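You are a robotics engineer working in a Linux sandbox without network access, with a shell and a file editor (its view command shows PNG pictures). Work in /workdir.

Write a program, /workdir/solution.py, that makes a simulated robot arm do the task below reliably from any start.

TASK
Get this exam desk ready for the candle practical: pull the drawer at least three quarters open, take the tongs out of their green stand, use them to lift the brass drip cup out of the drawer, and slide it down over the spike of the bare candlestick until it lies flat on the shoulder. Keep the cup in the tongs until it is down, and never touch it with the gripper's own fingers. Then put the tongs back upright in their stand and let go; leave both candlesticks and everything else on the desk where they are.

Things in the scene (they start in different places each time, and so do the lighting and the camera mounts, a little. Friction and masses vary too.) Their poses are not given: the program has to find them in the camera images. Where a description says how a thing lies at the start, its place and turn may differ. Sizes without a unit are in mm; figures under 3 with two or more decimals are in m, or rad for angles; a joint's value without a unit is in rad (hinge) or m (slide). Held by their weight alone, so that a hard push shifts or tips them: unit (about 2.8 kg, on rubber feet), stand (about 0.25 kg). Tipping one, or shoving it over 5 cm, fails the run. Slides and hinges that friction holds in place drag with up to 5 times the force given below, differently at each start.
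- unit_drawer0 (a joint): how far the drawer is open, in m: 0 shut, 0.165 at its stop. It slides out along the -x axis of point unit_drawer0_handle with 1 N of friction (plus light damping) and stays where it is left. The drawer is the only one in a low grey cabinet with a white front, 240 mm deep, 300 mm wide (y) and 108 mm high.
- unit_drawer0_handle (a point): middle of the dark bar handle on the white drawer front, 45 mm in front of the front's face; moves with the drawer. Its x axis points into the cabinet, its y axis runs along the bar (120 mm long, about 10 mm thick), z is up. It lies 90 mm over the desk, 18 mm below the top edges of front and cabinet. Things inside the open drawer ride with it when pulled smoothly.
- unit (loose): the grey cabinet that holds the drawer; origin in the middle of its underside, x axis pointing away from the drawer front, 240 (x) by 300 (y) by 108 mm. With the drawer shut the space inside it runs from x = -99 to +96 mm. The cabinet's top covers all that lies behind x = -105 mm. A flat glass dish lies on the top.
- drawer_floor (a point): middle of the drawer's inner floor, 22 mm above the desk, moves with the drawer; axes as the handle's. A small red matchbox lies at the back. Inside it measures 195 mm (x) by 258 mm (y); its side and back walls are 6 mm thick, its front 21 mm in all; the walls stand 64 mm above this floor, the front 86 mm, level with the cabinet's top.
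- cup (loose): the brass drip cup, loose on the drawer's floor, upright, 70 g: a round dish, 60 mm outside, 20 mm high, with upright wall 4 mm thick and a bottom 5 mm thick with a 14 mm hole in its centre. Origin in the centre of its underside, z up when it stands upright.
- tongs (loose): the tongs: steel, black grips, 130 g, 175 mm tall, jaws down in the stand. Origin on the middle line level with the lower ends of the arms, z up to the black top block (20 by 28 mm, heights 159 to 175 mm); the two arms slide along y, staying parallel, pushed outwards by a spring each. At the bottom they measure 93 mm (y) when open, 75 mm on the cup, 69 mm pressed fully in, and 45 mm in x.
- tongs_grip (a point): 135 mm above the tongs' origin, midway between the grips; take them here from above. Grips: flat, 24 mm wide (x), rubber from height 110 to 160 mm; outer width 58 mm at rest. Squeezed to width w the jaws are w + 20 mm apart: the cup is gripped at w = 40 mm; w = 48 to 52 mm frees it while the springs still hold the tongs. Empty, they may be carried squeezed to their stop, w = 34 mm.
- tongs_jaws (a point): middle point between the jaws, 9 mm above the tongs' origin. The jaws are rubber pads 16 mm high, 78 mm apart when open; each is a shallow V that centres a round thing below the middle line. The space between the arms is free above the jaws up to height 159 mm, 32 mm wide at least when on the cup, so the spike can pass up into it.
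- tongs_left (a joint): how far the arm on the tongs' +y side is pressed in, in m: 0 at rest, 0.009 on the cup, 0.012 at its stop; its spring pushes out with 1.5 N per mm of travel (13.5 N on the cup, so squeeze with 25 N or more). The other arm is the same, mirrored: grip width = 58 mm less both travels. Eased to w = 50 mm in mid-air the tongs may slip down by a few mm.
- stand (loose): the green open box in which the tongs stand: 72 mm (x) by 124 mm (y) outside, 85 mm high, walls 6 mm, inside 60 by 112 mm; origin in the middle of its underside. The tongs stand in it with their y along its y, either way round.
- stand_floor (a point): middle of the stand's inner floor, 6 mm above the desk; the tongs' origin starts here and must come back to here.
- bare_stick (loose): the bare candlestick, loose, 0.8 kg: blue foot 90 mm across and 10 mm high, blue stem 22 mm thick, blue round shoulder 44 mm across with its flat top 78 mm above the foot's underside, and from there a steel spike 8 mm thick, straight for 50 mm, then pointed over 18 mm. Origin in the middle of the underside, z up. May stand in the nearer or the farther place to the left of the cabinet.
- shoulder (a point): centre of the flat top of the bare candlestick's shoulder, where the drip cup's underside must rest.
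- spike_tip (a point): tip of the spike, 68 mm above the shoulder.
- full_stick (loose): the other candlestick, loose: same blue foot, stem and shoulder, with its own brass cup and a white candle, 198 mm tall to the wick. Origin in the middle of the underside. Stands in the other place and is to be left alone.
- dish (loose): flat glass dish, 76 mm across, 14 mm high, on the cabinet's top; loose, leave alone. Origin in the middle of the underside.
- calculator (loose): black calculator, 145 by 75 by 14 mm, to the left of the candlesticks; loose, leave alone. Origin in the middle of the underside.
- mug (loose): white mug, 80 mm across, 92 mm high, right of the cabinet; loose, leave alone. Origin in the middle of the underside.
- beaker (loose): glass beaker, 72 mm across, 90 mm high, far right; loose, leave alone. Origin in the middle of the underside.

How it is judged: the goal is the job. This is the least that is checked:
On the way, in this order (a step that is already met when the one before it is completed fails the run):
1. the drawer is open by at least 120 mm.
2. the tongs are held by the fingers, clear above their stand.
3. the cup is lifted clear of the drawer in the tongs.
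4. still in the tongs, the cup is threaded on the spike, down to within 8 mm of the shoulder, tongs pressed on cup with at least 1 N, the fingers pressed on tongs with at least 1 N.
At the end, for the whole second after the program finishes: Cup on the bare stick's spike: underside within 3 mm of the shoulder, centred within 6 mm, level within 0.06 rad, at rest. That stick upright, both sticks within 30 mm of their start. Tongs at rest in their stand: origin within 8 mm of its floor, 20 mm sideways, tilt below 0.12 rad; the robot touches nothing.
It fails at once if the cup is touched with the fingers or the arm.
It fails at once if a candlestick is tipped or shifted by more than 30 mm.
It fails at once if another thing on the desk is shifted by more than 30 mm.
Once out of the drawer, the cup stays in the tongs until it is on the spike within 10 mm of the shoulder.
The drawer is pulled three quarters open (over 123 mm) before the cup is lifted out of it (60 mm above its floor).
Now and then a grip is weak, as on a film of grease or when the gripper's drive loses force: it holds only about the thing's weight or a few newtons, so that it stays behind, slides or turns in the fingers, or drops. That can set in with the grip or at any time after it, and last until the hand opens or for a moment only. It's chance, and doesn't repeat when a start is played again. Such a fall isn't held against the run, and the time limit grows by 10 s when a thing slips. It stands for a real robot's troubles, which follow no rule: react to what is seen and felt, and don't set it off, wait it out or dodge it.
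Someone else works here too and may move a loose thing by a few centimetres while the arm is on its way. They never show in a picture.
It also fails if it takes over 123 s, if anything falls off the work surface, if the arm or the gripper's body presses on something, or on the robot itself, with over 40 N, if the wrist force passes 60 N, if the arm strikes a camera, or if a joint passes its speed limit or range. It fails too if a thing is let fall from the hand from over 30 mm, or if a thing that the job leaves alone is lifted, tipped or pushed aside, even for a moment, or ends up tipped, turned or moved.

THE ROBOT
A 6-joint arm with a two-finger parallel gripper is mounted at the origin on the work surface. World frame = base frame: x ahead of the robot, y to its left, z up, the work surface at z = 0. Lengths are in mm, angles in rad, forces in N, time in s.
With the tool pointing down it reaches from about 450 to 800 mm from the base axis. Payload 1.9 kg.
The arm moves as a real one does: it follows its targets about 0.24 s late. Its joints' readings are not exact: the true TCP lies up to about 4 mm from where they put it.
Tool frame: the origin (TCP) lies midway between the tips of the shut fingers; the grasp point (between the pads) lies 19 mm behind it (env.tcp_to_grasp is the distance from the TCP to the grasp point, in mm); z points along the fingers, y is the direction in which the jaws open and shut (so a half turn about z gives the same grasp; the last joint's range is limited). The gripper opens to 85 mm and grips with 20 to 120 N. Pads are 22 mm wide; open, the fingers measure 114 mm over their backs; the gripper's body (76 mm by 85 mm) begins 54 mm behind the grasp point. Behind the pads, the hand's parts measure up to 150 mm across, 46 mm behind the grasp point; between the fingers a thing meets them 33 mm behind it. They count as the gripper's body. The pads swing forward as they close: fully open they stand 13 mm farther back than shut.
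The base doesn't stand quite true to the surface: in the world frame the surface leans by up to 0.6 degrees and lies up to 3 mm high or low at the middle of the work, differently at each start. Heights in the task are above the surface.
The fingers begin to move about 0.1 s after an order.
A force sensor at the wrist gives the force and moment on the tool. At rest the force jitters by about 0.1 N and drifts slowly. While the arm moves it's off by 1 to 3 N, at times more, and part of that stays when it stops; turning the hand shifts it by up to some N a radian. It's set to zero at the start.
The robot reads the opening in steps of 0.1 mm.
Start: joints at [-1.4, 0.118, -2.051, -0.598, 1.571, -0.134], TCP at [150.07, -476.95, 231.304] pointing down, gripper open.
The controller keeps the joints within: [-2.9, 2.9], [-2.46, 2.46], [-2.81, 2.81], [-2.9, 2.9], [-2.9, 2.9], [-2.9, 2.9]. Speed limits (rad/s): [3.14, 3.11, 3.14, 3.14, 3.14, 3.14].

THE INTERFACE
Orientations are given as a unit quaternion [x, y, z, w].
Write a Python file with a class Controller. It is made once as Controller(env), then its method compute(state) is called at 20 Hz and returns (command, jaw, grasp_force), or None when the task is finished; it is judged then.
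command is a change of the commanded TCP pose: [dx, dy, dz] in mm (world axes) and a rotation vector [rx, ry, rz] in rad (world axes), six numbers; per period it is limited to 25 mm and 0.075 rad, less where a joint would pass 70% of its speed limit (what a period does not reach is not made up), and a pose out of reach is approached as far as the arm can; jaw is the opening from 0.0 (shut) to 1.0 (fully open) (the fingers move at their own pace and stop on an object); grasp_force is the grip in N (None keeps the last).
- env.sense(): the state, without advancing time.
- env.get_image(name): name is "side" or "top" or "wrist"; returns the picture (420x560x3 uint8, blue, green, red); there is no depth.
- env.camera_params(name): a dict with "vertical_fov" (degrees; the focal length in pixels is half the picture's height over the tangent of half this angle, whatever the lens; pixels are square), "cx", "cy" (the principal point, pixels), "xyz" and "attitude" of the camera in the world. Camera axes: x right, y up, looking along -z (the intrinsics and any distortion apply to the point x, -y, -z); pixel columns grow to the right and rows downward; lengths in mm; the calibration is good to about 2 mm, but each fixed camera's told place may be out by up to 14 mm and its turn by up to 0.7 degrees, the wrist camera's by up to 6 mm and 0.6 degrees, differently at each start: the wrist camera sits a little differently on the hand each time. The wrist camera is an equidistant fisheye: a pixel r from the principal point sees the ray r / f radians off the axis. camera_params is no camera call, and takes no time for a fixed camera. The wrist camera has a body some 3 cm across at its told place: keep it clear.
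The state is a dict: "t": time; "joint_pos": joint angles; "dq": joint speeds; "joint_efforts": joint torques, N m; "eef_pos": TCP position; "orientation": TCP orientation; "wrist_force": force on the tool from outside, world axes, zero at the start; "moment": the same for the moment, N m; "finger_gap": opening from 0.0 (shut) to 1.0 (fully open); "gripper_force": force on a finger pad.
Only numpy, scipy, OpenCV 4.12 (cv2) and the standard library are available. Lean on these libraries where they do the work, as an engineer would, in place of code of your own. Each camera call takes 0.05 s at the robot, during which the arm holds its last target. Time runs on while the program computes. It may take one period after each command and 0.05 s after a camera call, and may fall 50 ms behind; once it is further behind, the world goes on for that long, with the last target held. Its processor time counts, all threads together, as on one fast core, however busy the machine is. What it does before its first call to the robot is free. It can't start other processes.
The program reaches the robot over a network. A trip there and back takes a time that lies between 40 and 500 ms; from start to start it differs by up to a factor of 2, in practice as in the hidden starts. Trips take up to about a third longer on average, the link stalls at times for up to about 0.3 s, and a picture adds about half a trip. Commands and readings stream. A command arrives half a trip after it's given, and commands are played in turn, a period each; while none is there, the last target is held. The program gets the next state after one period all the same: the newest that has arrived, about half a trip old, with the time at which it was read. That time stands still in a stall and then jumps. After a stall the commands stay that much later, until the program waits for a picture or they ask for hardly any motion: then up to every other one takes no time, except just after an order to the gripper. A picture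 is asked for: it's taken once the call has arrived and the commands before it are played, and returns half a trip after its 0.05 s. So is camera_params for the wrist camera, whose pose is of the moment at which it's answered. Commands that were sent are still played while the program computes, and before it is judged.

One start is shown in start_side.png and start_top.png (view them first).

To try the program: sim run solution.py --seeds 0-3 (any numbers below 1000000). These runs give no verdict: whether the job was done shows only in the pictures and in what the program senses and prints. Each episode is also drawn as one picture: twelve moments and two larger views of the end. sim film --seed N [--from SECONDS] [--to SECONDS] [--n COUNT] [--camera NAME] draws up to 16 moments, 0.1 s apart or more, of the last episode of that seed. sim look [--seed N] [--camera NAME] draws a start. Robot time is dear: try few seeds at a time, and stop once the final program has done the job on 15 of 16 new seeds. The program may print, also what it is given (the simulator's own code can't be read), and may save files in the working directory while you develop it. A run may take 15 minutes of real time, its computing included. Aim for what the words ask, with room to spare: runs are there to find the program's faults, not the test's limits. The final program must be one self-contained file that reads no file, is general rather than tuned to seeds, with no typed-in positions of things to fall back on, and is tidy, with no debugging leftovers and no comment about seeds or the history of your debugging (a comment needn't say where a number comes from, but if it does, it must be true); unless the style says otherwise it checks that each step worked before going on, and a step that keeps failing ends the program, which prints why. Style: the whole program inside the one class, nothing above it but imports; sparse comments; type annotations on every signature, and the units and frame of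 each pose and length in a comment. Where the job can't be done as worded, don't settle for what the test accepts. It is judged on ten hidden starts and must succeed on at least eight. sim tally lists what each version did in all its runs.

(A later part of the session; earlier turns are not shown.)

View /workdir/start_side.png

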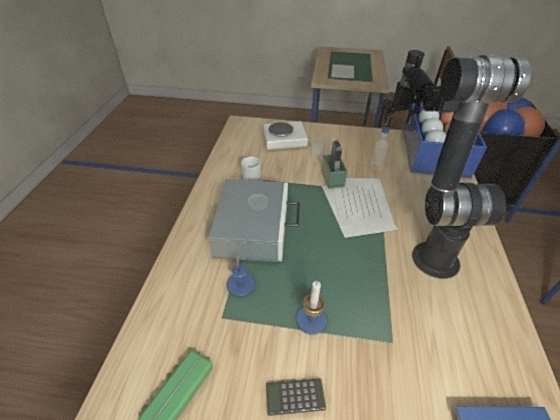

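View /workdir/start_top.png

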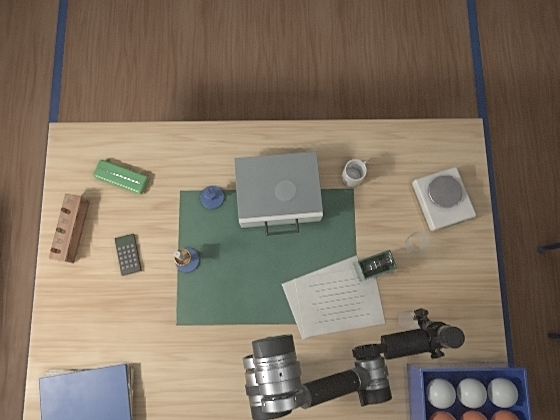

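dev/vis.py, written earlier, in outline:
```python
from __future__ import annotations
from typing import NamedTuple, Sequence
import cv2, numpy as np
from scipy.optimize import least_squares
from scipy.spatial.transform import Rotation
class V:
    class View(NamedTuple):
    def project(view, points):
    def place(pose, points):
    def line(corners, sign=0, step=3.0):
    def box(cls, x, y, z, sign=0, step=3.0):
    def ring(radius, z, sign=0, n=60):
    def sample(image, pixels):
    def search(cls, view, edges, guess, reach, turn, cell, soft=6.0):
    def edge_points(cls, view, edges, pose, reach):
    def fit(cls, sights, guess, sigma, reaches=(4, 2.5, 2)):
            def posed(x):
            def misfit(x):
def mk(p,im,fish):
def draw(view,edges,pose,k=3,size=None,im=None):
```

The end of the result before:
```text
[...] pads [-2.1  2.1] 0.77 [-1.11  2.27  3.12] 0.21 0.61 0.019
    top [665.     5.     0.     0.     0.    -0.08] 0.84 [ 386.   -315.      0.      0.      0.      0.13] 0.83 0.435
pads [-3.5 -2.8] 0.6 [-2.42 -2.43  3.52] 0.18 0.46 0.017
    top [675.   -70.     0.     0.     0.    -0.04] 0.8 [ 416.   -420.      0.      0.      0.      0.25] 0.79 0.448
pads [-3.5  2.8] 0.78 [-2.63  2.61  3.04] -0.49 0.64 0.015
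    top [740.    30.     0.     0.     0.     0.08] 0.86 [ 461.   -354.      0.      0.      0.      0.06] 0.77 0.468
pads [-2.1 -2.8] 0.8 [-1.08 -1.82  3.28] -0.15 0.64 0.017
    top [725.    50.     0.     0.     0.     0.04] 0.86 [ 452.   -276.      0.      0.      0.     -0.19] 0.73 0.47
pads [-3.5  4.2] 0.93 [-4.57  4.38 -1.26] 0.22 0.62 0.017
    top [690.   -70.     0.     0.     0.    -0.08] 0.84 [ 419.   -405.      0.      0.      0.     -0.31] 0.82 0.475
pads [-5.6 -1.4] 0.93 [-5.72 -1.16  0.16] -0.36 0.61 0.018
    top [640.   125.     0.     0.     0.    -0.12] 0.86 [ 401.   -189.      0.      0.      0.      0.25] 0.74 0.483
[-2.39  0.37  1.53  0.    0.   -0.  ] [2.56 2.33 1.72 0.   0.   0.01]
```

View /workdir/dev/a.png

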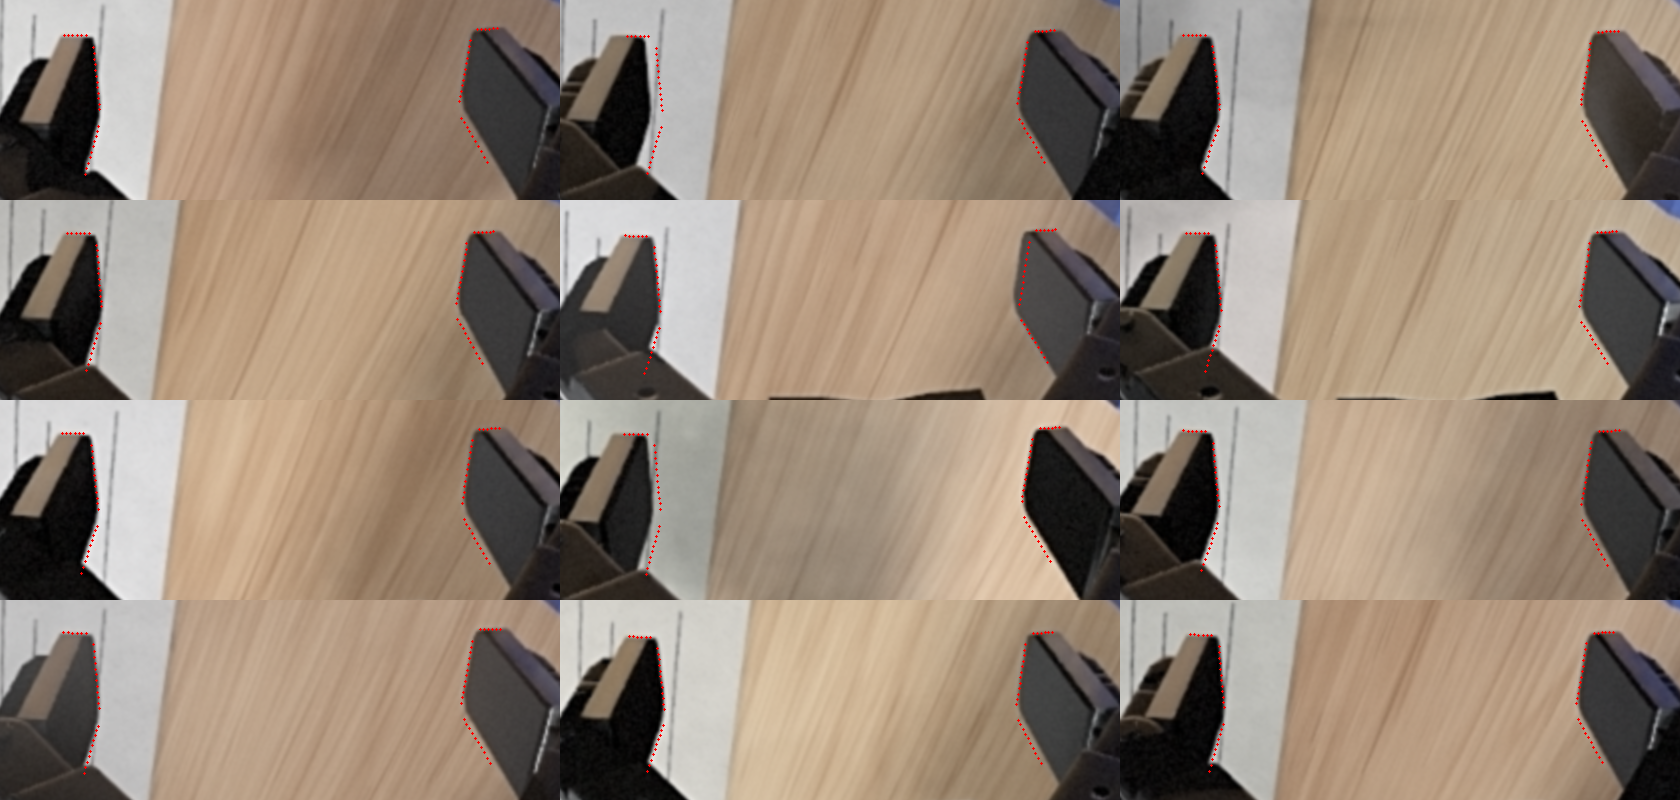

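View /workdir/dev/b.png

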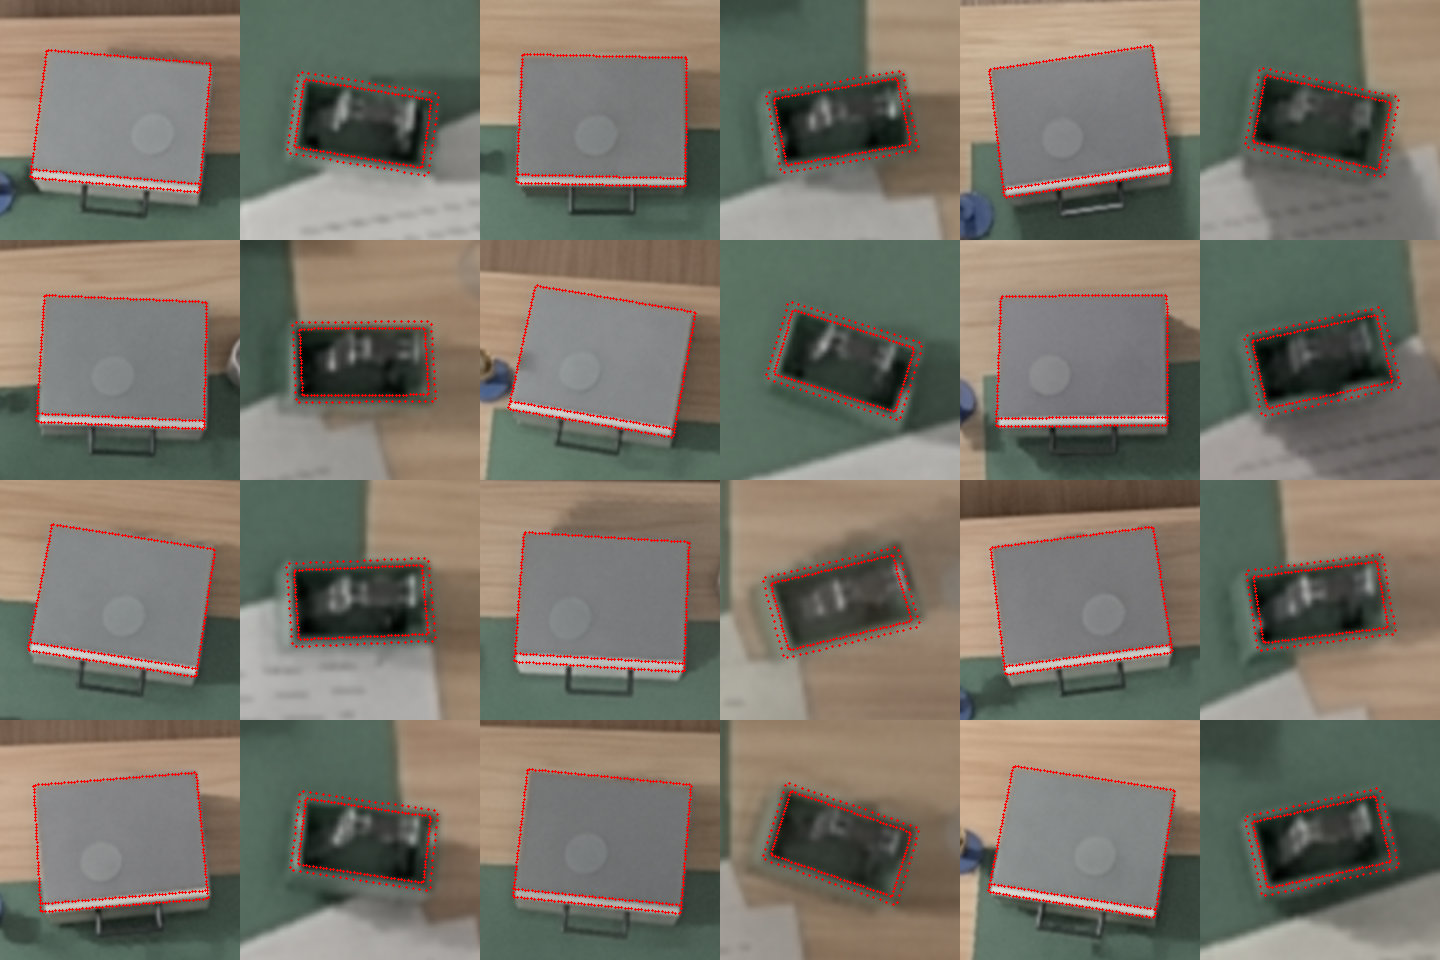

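```bash
cd /workdir; cat > dev/t2.py <<'E'
import pickle,glob,time
from vis import *
np.set_printoptions(precision=2,suppress=True,linewidth=200)
D=[pickle.load(open(f,'rb')) for f in sorted(glob.glob('dev/d0/*.pkl'))]
def PADS(b=-10.2,yy=42.5): return np.vstack([V.line([(11,49,13),(11,44,13)],-1,.7),V.line([(8,42.5,13),(-8,42.5,13)],-1,1.5),
 V.line([(11,-44,13),(11,-49,13)],-1,.7),V.line([(-8,-42.5,13),(8,-42.5,13)],-1,1.5),
 V.line([(b,yy,16),(b,yy,30)],-1,2),V.line([(b,-yy,30),(b,-yy,16)],-1,2)])
def hv(d):
    v=mk(*d['wrist'],True);st=d['st'];H=(Rotation.from_quat(st['orientation'])*FLIP).as_matrix()
    return v._replace(pos=(v.pos-st['eef_pos'])@H,rot=H.T@v.rot,image=cv2.morphologyEx(v.image,cv2.MORPH_CLOSE,np.ones((5,5))))
if __name__=='__main__':
  for b in (-11,-10,-9,-8):
    pads=PADS(b);PP=[];Q=[];T=[]
    for d in D:
        v=hv(d)
        g,s=V.search(v,pads,np.zeros(6),10,0,0.7,15)
        p,q=V.fit([(v,pads)],g,[5,5,5,0,0,.01],(9,4,2));PP.append(p);Q.append(q)
        T.append(draw(v,pads,p,2,(280,100)))
    print(b,np.mean(PP,0),np.std(PP,0),np.array(Q))
    if b==-9: tile(T,3);print(np.array(PP))
E
python3 dev/t2.py
```

View /workdir/dev/a.png

```text
-11 [-1.95  0.5   2.42  0.    0.   -0.  ] [2.69 2.18 2.8  0.   0.   0.01] [0.78 0.72 0.66 0.7  0.64 0.72 0.7  0.64 0.64 0.74 0.7  0.66]
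-10 [-2.16  0.64  1.85  0.    0.    0.  ] [2.5  2.17 2.47 0.   0.   0.01] [0.84 0.84 0.8  0.82 0.8  0.84 0.8  0.82 0.82 0.84 0.82 0.74]
-9 [-2.29  0.59  1.68  0.    0.    0.  ] [2.48 2.17 2.48 0.   0.   0.01] [1.   0.98 0.96 0.98 0.96 0.98 1.   1.   1.   1.   0.98 1.  ]
[[-4.35 -1.31  3.14  0.    0.    0.01]
 [-0.7   0.33  4.06  0.    0.    0.  ]
 [-3.44  4.51  2.48  0.    0.    0.  ]
 [-5.51 -0.38  1.06  0.    0.   -0.01]
 [ 0.09  0.42 -3.13  0.    0.    0.01]
 [ 3.03 -0.99 -0.95  0.    0.   -0.  ]
 [-1.07  2.19  3.13  0.    0.    0.01]
 [-1.29 -1.36  5.82  0.    0.    0.  ]
 [-2.63  2.55  3.02  0.    0.   -0.01]
 [-1.22 -1.95  3.01  0.    0.   -0.  ]
 [-4.58  4.3  -1.37  0.    0.    0.01]
 [-5.83 -1.27 -0.06  0.    0.   -0.  ]]
-8 [-2.58  0.58  1.35  0.    0.   -0.  ] [2.52 2.17 2.5  0.   0.   0.01] [0.94 0.9  0.9  0.96 0.88 0.84 0.92 0.98 0.98 0.84 0.96 0.92]
```

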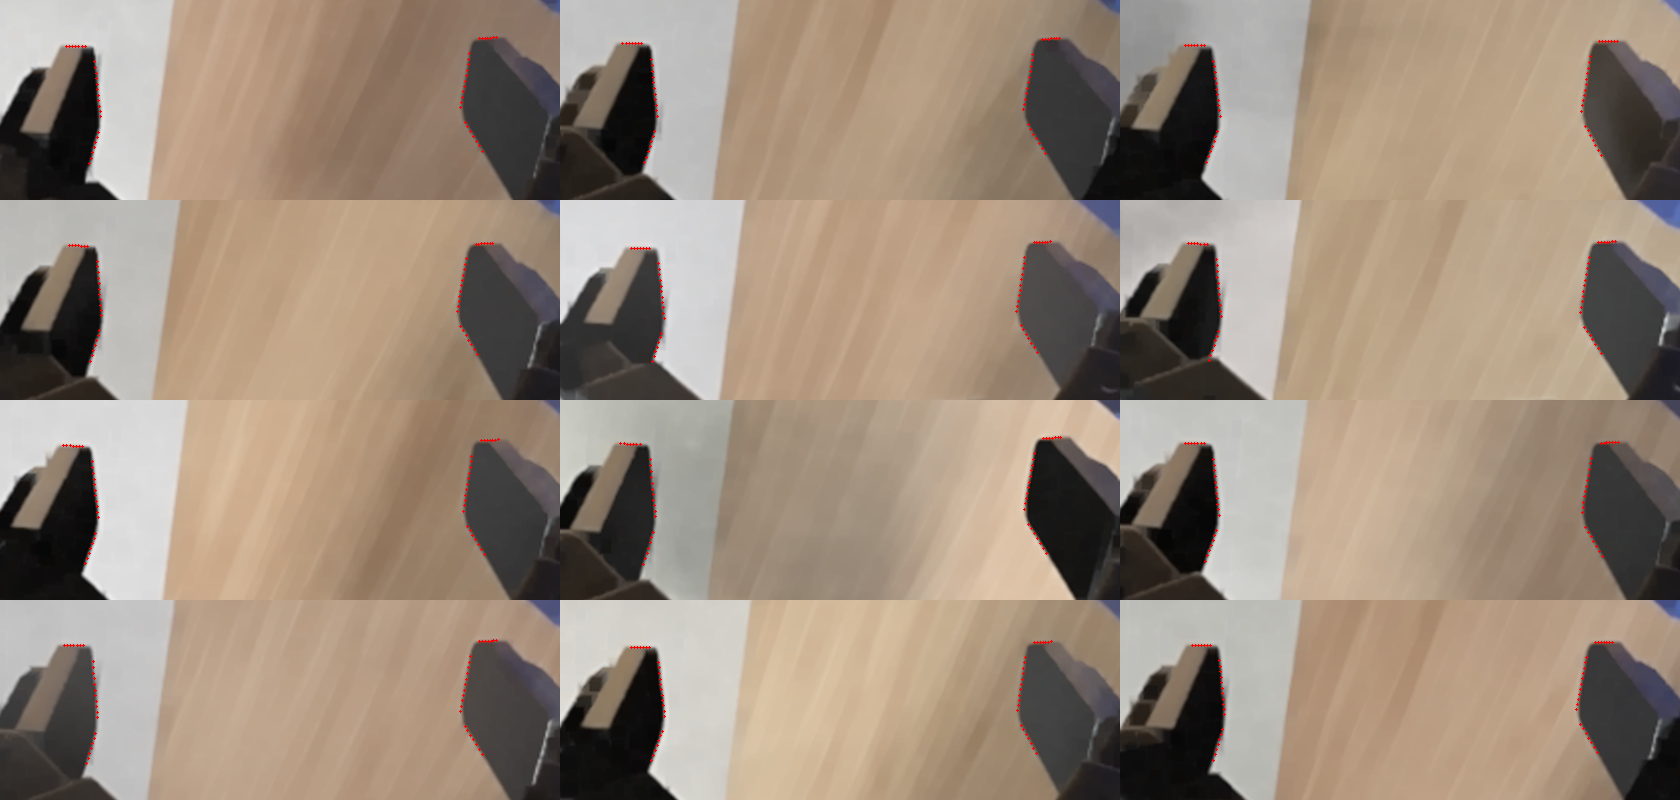

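```bash
cd /workdir; cat > dev/t3.py <<'E'
from t2 import *
l,pics=pickle.load(open('dev/d1/a.pkl','rb'))
pads=np.vstack([V.line([(10,49,13),(10,44,13)],-1,.7),V.line([(7,42.5,13),(-9,42.5,13)],-1,1.5),
 V.line([(10,-44,13),(10,-49,13)],-1,.7),V.line([(-9,-42.5,13),(7,-42.5,13)],-1,1.5),
 V.line([(-10,42.5,16),(-10,42.5,30)],-1,2),V.line([(-10,-42.5,30),(-10,-42.5,16)],-1,2)])
v0=hv(D[0])
for n,im,st in pics:
    v=v0._replace(image=cv2.morphologyEx(cv2.GaussianBlur(im.astype('f4'),(0,0),.7),cv2.MORPH_CLOSE,np.ones((5,5))))
    g,s=V.search(v,pads,np.zeros(6),10,0,0.7,15)
    p,q=V.fit([(v,pads)],g,[5,5,5,0,0,.01],(9,4,2));print(n,p[:3],np.degrees(p[5]).round(2),q)
    if n=='start':p0=p
Rz=Rotation.from_euler('z',p0[5]).as_matrix()
cam=v0._replace(pos=(v0.pos-p0[:3])@Rz,rot=Rz.T@v0.rot)
def wv(im,st):
    H=(Rotation.from_quat(st['orientation'])*FLIP).as_matrix()
    return cam._replace(image=cv2.GaussianBlur(im.astype('f4'),(0,0),.7),pos=st['eef_pos']+H@cam.pos,rot=H@cam.rot)
W={n:wv(im,st) for n,im,st in pics}
handle=np.vstack([V.line([(40,65,0),(-5,65,0),(-5,-65,0),(40,-65,0)],1),V.line([(40,-55,0),(5,-55,0),(5,55,0),(40,55,0)],1),
  V.line([(60,-150,18),(60,150,18)],-1,6),V.line([(45,150,18),(45,-150,18)],-1,6),V.line([(120,150,18),(45,150,18)],0,6),V.line([(45,-150,18),(120,-150,18)],0,6)])
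stand=np.vstack([V.box((-30,30),(-56,56),85,1),V.box((-36,36),(-62,62),85,0,6)])
tong=np.vstack([V.box((-10,10),(-14,14),175,0,1.5),V.box((-12,12),(25,28),175,0,1.5),V.box((-12,12),(-28,-25),175,0,1.5)])
T=[]
for n in ('h0','h1','h2'):
    g,s=V.search(W[n],handle,np.array([551,100,90,0,0,-.12]),60,.15,1.5);p,q=V.fit([(W[n],handle)],g,[20,20,5,0,0,.1]);print(n,g,s,p,np.degrees(p[5]),q)
    T.append(draw(W[n],handle,p,2,(300,300)))
for n in ('stand300','stand220','standb'):
    g,s=V.search(W[n],stand,np.array([398,-200,0,0,0,-.19]),60,.3,1.5);p,q=V.fit([(W[n],stand)],g,[20,20,5,0,0,.1]);print(n,g,s,p,np.degrees(p[5]),q)
    g,s=V.search(W[n],tong,p,12,.1,.7);p2,q=V.fit([(W[n],tong)],g,[20,20,1,0,0,.1]);print('   ',g,s,p2,np.degrees(p2[5]),q)
    T.append(draw(W[n],np.vstack([stand,tong+np.r_[Rotation.from_euler('z',-p[5]).apply(p2[:3]-p[:3]),0,0,0,0]]),p,3,(200,200)))
tile(T,3)
E
python3 dev/t3.py
```

View /workdir/dev/a.png

```text
start [-3.34 -1.3   3.14] 0.53 1.0
a [-3.33 -1.29  3.26] 0.52 1.0
stand300 [-3.38 -1.34  3.3 ] 0.5 1.0
stand220 [-3.32 -1.32  3.33] 0.49 0.96
standb [-3.33 -1.32  3.32] 0.49 0.96
h0 [-3.17 -1.39  3.28] 0.48 0.98
h1 [-3.35 -1.4   3.1 ] 0.44 0.98
h2 [-3.38 -1.42  3.03] 0.45 1.0
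r1 [-3.35 -1.45  3.  ] 0.38 0.94
r2 [-3.36 -1.41  3.02] 0.42 0.96
up [-3.27 -1.36  3.18] 0.43 0.92
s1 [-3.27 -1.32  3.2 ] 0.47 0.94
s2 [-3.31 -1.31  3.2 ] 0.5 0.94
s3 [-3.32 -1.33  3.23] 0.48 1.0
h0 [539.   107.5   90.     0.     0.    -0.12] 0.7418323755264282 [539.41 106.21  86.81   0.     0.    -0.12] -7.012780370448547 0.6705426356589147
h1 [539.    97.    90.     0.     0.    -0.12] 0.7021715641021729 [539.58  97.95  86.62   0.     0.    -0.12] -7.1439353630898355 0.6124031007751938
h2 [537.5   97.    90.     0.     0.    -0.13] 0.5610842108726501 [537.88  96.77  86.75   0.     0.    -0.12] -6.902941742565721 0.5116279069767442
stand300 [ 390.5  -200.      0.      0.      0.     -0.16] 0.7274830937385559 [ 391.04 -200.06   -1.86    0.      0.     -0.16] -9.204391701677812 0.8888888888888888
    [ 388.94 -202.16   -1.86    0.      0.     -0.16] 0.48464012145996094 [ 389.71 -201.63   -1.74    0.      0.     -0.16] -9.04668840489209 0.3235294117647059
stand220 [ 392.   -201.5     0.      0.      0.     -0.16] 0.7468870878219604 [ 391.33 -201.68   -2.16    0.      0.     -0.16] -9.24836937625894 0.8222222222222222
    [ 388.53 -203.78   -2.16    0.      0.     -0.16] 0.48277297616004944 [ 389.26 -203.39   -3.39    0.      0.     -0.14] -7.867328990865391 0.6323529411764706
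standb [ 392.   -200.      0.      0.      0.     -0.19] 0.726399302482605 [ 390.88 -202.03   -1.07    0.      0.     -0.16] -9.395281832189635 0.8666666666666667
    [ 389.48 -204.13   -1.07    0.      0.     -0.16] 0.4559181332588196 [ 389.14 -202.62   -3.02    0.      0.     -0.15] -8.61840676951151 0.5588235294117647
```

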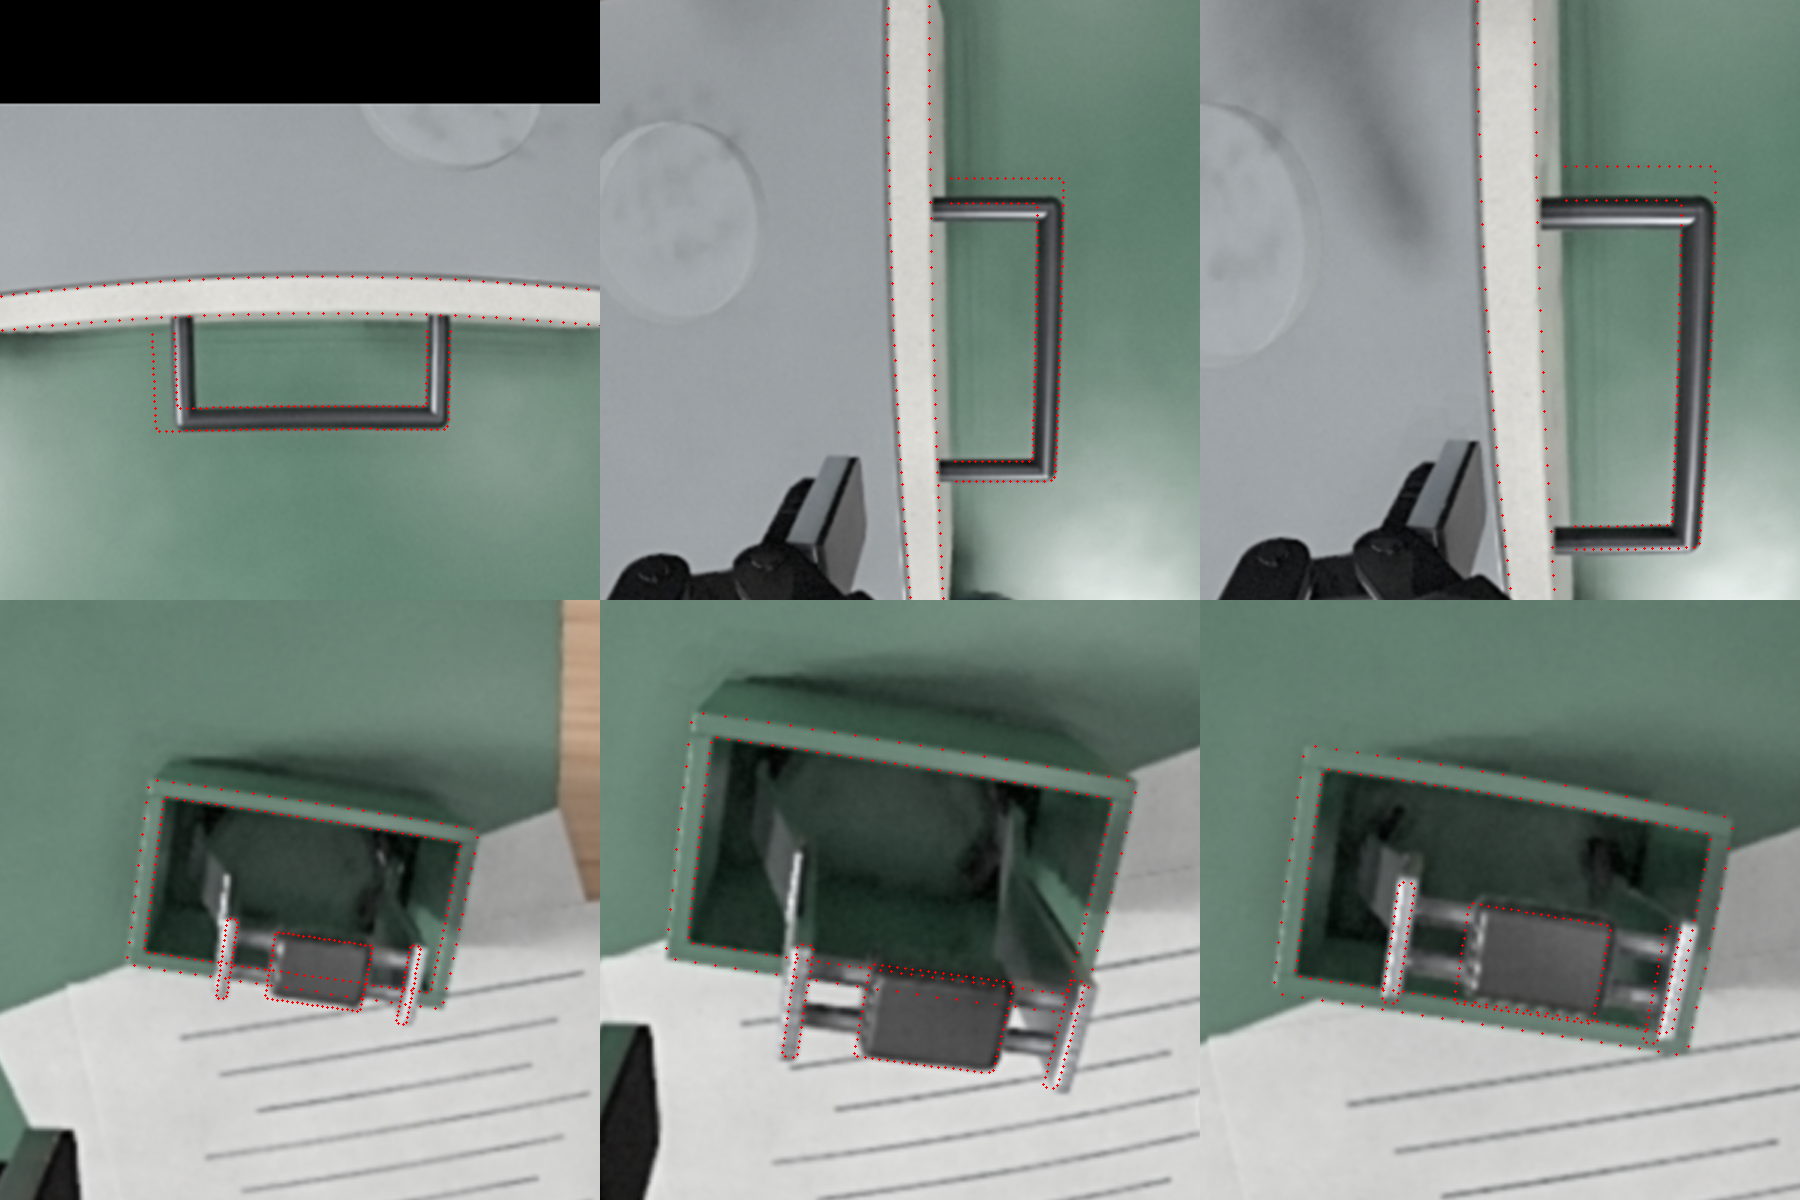

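```bash
cd /workdir; (sed -n '1,/^FLIP/p' dev/vis.py; cat <<'E'
import pickle
np.set_printoptions(precision=2,suppress=True,linewidth=200)
R=Rotation
def mk(p,im,fish):
    return V.View(cv2.GaussianBlur(im.astype('f4'),(0,0),0.7),np.array(p['xyz']),Rotation.from_quat(p['attitude']).as_matrix(),210/np.tan(np.radians(p['vertical_fov']/2)),np.array([p['cx'],p['cy']]),fish)
pads=np.vstack([V.line([(10,49,13),(10,44,13)],-1,.7),V.line([(7,42.5,13),(-9,42.5,13)],-1,1.5),
 V.line([(10,-44,13),(10,-49,13)],-1,.7),V.line([(-9,-42.5,13),(7,-42.5,13)],-1,1.5),
 V.line([(-10,42.5,16),(-10,42.5,30)],-1,2),V.line([(-10,-42.5,30),(-10,-42.5,16)],-1,2)])
handle=np.vstack([V.line([(40,60,0),(-5,60,0),(-5,-60,0),(40,-60,0)],1),V.line([(40,-52,0),(5,-52,0),(5,52,0),(40,52,0)],1),
  V.line([(60,-150,18),(60,150,18)],-1,6),V.line([(45,150,18),(45,-150,18)],-1,6)])
stand=np.vstack([V.box((-30,30),(-56,56),85,1),V.box((-36,36),(-62,62),85,0,6)])
def down(psi): return R.from_euler('z',psi)*FLIP
class Controller:
    def __init__(s, env):
        s.env=env; s.g=None; s.jaw=1.; s.log=[]; s.pics=[]; s.f=20
    def compute(s, st):
        s.st=st; s.log.append(st)
        if s.g is None:
            s.p=st['eef_pos'].copy(); s.r=R.from_quat(st['orientation']); s.g=s.run()
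        c=next(s.g,None)
        if c is None: pickle.dump((s.log,s.pics),open('/workdir/dev/d1/b.pkl','wb'))
        return c
    def step(s,p,r):
        c=np.r_[p-s.p,(r*s.r.inv()).as_rotvec()]; s.p=p; s.r=r
        return c,s.jaw,s.f
    def move(s,p,psi,v=250,tilt=(0,0,0),hold=10):
        p=np.array(p,float);p0=s.p.copy();r0=s.r;w=(R.from_rotvec(tilt)*down(psi)*r0.inv()).as_rotvec()
        n=int(max(np.linalg.norm(p-p0)/v,np.linalg.norm(w)/0.9,0.4)*20)+1
        for i in range(1,n+1):
            u=(1-np.cos(np.pi*i/n))/2
            yield s.step(p0+u*(p-p0),R.from_rotvec(u*w)*r0)
        yield from s.hold(hold)
    def hold(s,n):
        for i in range(n): yield s.step(s.p,s.r)
    def pic(s,n):
        im=s.env.get_image('wrist'); st=s.env.sense(); s.pics.append((n,im,st))
        print(n,round(st['t'],2),st['eef_pos'],(st['eef_pos']-s.p).round(2),st['wrist_force'].round(1),round(st['finger_gap']*85,1),round(st['gripper_force'],1))
        H=(Rotation.from_quat(st['orientation'])*FLIP).as_matrix()
        return s.cam._replace(image=cv2.GaussianBlur(im.astype('f4'),(0,0),.7),pos=st['eef_pos']+H@s.cam.pos,rot=H@s.cam.rot)
    def loc(s,n,m,g):
        v=s.pic(n);g,sc=V.search(v,m,np.array(g,float),60,.15,1.5);p,q=V.fit([(v,m)],g,[20,20,5,0,0,.1]);print('   ',p,sc,q);return p
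    def run(s):
        v=mk(s.env.camera_params('wrist'),s.env.get_image('wrist'),True);st=s.env.sense()
        H=(Rotation.from_quat(st['orientation'])*FLIP).as_matrix()
        v=v._replace(pos=(v.pos-st['eef_pos'])@H,rot=H.T@v.rot,image=cv2.morphologyEx(v.image,cv2.MORPH_CLOSE,np.ones((5,5))))
        g,_=V.search(v,pads,np.zeros(6),10,0,0.7,15);p,q=V.fit([(v,pads)],g,[5,5,5,0,0,.01],(9,4,2))
        Rz=Rotation.from_euler('z',p[5]).as_matrix();s.cam=v._replace(pos=(v.pos-p[:3])@Rz,rot=Rz.T@v.rot)
        yield from s.move((400,-200,260),-.6,hold=0)
        c=np.array([530,100,180.])
        for i,(psi,t,dz) in enumerate([(1.4,(0,0,0),0),(0,(0,0,0),0),(0,(0,.3,0),0),(0,(.3,0,0),0),(0,(-.3,0,0),0),(-1.69,(0,0,0),100),(-1.69,(0,0,0),0)]):
            yield from s.move(c+[0,0,dz],psi,tilt=t,hold=16); s.pic('cal%d'%i)
        h=s.loc('h',handle,[540,100,90,0,0,-.12]);psi=h[5]-np.pi/2
        s.jaw=28/85
        yield from s.move(h[:3]+[0,0,40],psi,hold=4)
        yield from s.move(h[:3]+[0,0,-10],psi,60);s.pic('down')
        s.jaw=0; yield from s.hold(12);s.pic('grip')
        ax=np.array([np.cos(h[5]),np.sin(h[5]),0])
        yield from s.move(s.p-155*ax,psi,70);s.pic('pulled')
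        s.jaw=28/85; yield from s.hold(10)
        yield from s.move(s.p+[0,0,60],psi,hold=0);s.jaw=1
        yield from s.move(s.p+[0,0,80]+60*ax,psi);h=s.loc('open',handle,h-np.r_[155*ax,0,0,0])
        yield from s.move((370,-200,225),-.16); t=s.loc('stand',stand,[391,-201,0,0,0,-.16])
        yield from s.move(t[:3]+[0,0,200],t[5]);s.pic('over')
        yield from s.move(t[:3]+[0,0,6+124],t[5],80);s.pic('around')
        s.jaw=50/85;yield from s.hold(14);s.pic('light')
        yield from s.move(s.p+[0,0,6],t[5],hold=0);s.jaw=0;s.f=50;yield from s.hold(12);s.pic('firm')
        yield from s.move(s.p+[0,0,130],t[5],120);s.pic('lifted')
        yield from s.move(h[:3]+120*ax+[0,0,175],h[5]);s.pic('drawer')
        s.jaw=51/85;yield from s.hold(20);s.pic('eased')
        yield from s.hold(20);s.pic('eased2')
        s.jaw=0;yield from s.hold(10)
        yield from s.move((400,200,350),0,hold=0)
        yield from s.move((330,421,290),0);s.pic('stick')
E
) > dev/p3.py; sim run dev/p3.py --seeds 0; python3 -c "
import pickle,cv2,numpy as np
l,p=pickle.load(open('dev/d1/b.pkl','rb'))
T=[x[1] for x in p if x[0] in 'grip pulled open around light lifted drawer eased stick'.split()]
cv2.imwrite('dev/a.png',np.vstack([np.hstack(T[i:i+3]) for i in range(0,9,3)]))"
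```

View /workdir/dev/a.png

```text
seed 0: stopped at 37.50 s: the arm or the gripper's body pressed on something with over 40 N (gripper body on tongs_left_c0) (37.5 s, 0.49 s of it while the program computed)
  peaks (forces smoothed over 0.04 s; joint_speed as a share of its limit): {'wrist_N': 13.93, 'joint_speed': 0.58}
  printed:
    cal0 5.72 [530.02  99.76 180.52] [ 0.02 -0.24  0.52] [-1.2 -2.2 -0.3] 85.0 0.0
    cal1 8.56 [530.34  99.84 180.85] [ 0.34 -0.16  0.85] [-1.3 -0.6  0.2] 85.0 0.0
    cal2 10.28 [530.02  99.7  180.5 ] [ 0.02 -0.3   0.5 ] [-1.2 -0.5  0.4] 85.0 0.0
    cal3 12.06 [530.09  99.79 180.51] [ 0.09 -0.21  0.51] [-1.1 -0.5  0.1] 85.0 0.0
    cal4 14.0 [530.04  99.71 180.55] [ 0.04 -0.29  0.55] [-1.4 -0.6 -0.1] 85.0 0.0
    cal5 17.16 [530.04  99.71 280.5 ] [ 0.04 -0.29  0.5 ] [ 0.4 -0.1 -0. ] 85.0 0.0
    cal6 18.93 [530.09  99.73 180.66] [ 0.09 -0.27  0.66] [ 0.4 -0.2  0.1] 85.0 0.0
    h 19.4 [530.05  99.73 180.53] [ 0.05 -0.27  0.53] [ 0.4 -0.5  0.1] 85.0 0.0
        [539.59 100.5   86.72   0.     0.    -0.12] 0.8109854459762573 0.6943231441048034
    down 22.12 [539.73 100.06  77.43] [ 0.14 -0.45  0.7 ] [ 0.7 -0.2  0.1] 28.0 0.0
    grip 23.23 [539.33 100.2   77.09] [-0.26 -0.3   0.37] [-9.  -0.6 10.2] 9.0 22.6
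    pulled 26.43 [387.47 117.36  76.7 ] [ 1.76 -1.74 -0.02] [ 3.5 -2.   8. ] 9.0 22.5
    open 28.99 [444.62 111.93 216.4 ] [-0.65  0.02 -0.33] [ 0.7 -0.2  0.2] 85.0 0.0
        [389.12 115.21  91.23   0.     0.    -0.12] 0.911072850227356 0.8646288209606987
    stand 31.82 [ 369.91 -199.9   226.14] [-0.09  0.1   1.14] [-0.9 -0.3  0.2] 85.0 0.0
        [ 391.42 -201.82   -1.68    0.      0.     -0.16] 0.7285152673721313 0.7888888888888889
    over 33.38 [ 391.45 -202.15  199.19] [ 0.03 -0.33  0.87] [-1.3 -0.3 -0.1] 85.0 0.0
    around 35.27 [ 391.59 -202.05  129.1 ] [ 0.17 -0.22  0.79] [-1.3 -0.6  0.1] 85.0 0.0
    light 36.43 [ 391.94 -202.25  129.32] [ 0.52 -0.42  1.01] [-1.3  0.9  7.9] 50.1 3.4
seed 0 drawn, picture: /workdir/pics/film_15_0.png
1 run
Traceback (most recent call last):
  File "<string>", line 3, in <module>
    l,p=pickle.load(open('dev/d1/b.pkl','rb'))
                    ~~~~^^^^^^^^^^^^^^^^^^^^^
FileNotFoundError: [Errno 2] No such file or directory: 'dev/d1/b.pkl'
```

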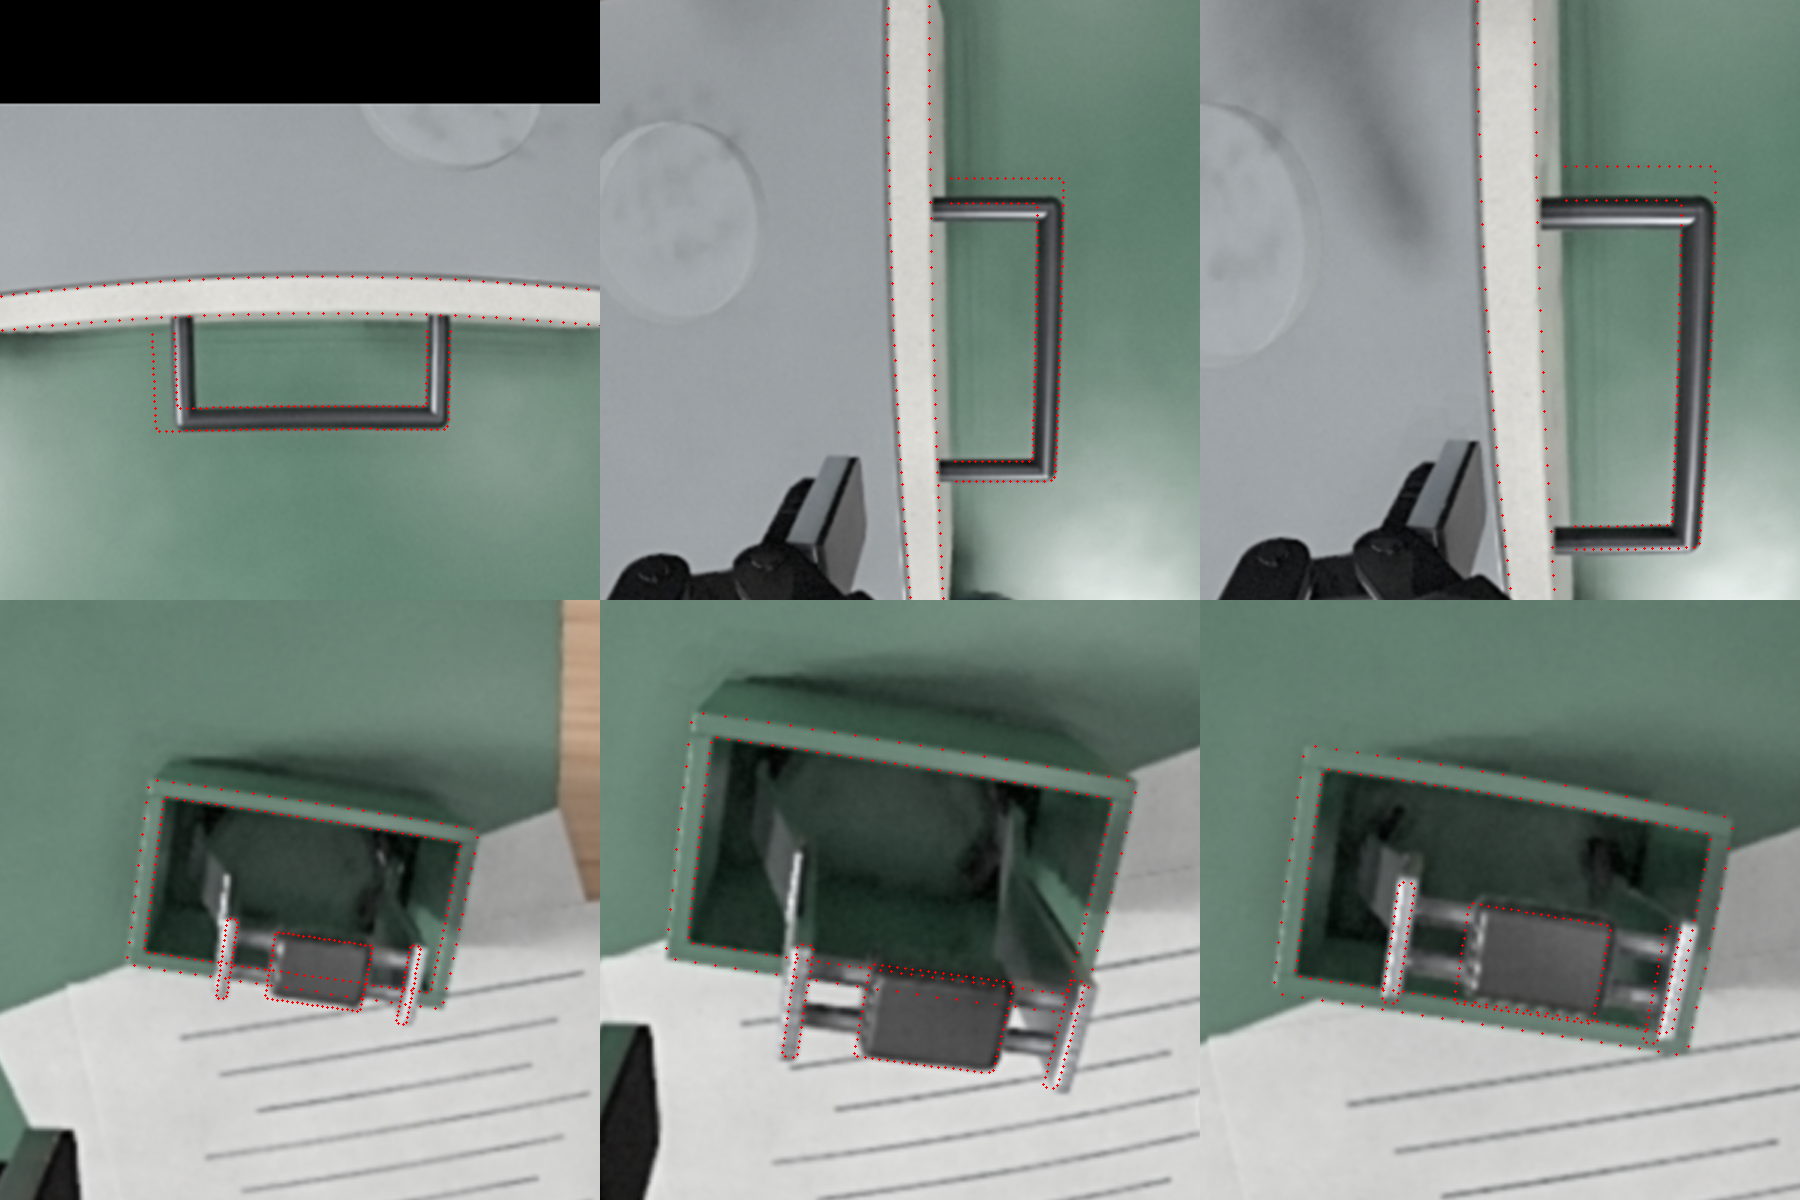

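```bash
cd /workdir; sed -i 's/6+124/6+135/; s|s.pics.append((n,im,st))|s.pics.append((n,im,st)); pickle.dump((s.log,s.pics),open("/workdir/dev/d1/b.pkl","wb"))|' dev/p3.py; sim run dev/p3.py --seeds 0; python3 -c "
import pickle,cv2,numpy as np
l,p=pickle.load(open('dev/d1/b.pkl','rb'))
T=[x[1] for x in p if x[0] in 'grip pulled open around light lifted drawer eased stick'.split()]
cv2.imwrite('dev/a.png',np.vstack([np.hstack(T[i:i+3]) for i in range(0,9,3)]))"
```

View /workdir/dev/a.png

```text
seed 0: stopped at 37.58 s: the arm or the gripper's body pressed on something with over 40 N (gripper body on tongs_left_c0) (37.58 s, 0.58 s of it while the program computed)
  peaks (forces smoothed over 0.04 s; joint_speed as a share of its limit): {'wrist_N': 13.91, 'joint_speed': 0.95}
  printed:
    cal0 5.72 [530.02  99.76 180.52] [ 0.02 -0.24  0.52] [-1.2 -2.2 -0.3] 85.0 0.0
    cal1 8.56 [530.34  99.84 180.85] [ 0.34 -0.16  0.85] [-1.3 -0.6  0.2] 85.0 0.0
    cal2 10.28 [530.02  99.7  180.5 ] [ 0.02 -0.3   0.5 ] [-1.2 -0.5  0.4] 85.0 0.0
    cal3 12.06 [530.09  99.79 180.51] [ 0.09 -0.21  0.51] [-1.1 -0.5  0.1] 85.0 0.0
    cal4 14.0 [530.04  99.71 180.55] [ 0.04 -0.29  0.55] [-1.4 -0.6 -0.1] 85.0 0.0
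    cal5 17.16 [530.04  99.71 280.5 ] [ 0.04 -0.29  0.5 ] [ 0.4 -0.1 -0. ] 85.0 0.0
    cal6 18.93 [530.09  99.73 180.66] [ 0.09 -0.27  0.66] [ 0.4 -0.2  0.1] 85.0 0.0
    h 19.4 [530.05  99.73 180.53] [ 0.05 -0.27  0.53] [ 0.4 -0.5  0.1] 85.0 0.0
        [539.59 100.5   86.72   0.     0.    -0.12] 0.8109854459762573 0.6943231441048034
    down 22.13 [539.73 100.06  77.43] [ 0.14 -0.44  0.7 ] [ 0.5 -0.1  0.1] 28.0 0.0
    grip 23.23 [539.33 100.2   77.09] [-0.26 -0.3   0.37] [-9.  -0.6 10.2] 9.0 22.6
    pulled 26.43 [387.47 117.36  76.7 ] [ 1.76 -1.74 -0.02] [ 3.5 -1.9  8. ] 9.0 22.5
    open 28.99 [444.62 111.93 216.4 ] [-0.65  0.02 -0.33] [ 0.7 -0.2  0.2] 85.0 0.0
        [389.12 115.21  91.21   0.     0.    -0.12] 0.911134660243988 0.8602620087336245
    stand 32.12 [ 370.01 -200.17  225.64] [ 0.01 -0.17  0.64] [-1.4 -0.1  0.1] 85.0 0.0
        [ 391.49 -201.75   -2.17    0.      0.     -0.16] 0.718709409236908 0.7944444444444444
    over 33.6 [ 391.52 -202.07  198.72] [ 0.03 -0.31  0.89] [-1.  -0.6 -0.1] 85.0 0.0
    around 35.31 [ 391.62 -202.06  139.68] [ 0.13 -0.31  0.85] [-1.8 -0.3  0.3] 85.0 0.0
    light 36.48 [ 392.22 -202.2   140.02] [ 0.73 -0.45  1.19] [-1.5  0.4  9.1] 50.1 6.7
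seed 0 drawn, picture: /workdir/pics/film_16_0.png
1 run
Traceback (most recent call last):
  File "<string>", line 5, in <module>
    cv2.imwrite('dev/a.png',np.vstack([np.hstack(T[i:i+3]) for i in range(0,9,3)]))
                                       ~~~~~~~~~^^^^^^^^^^
ValueError: need at least one array to concatenate
```

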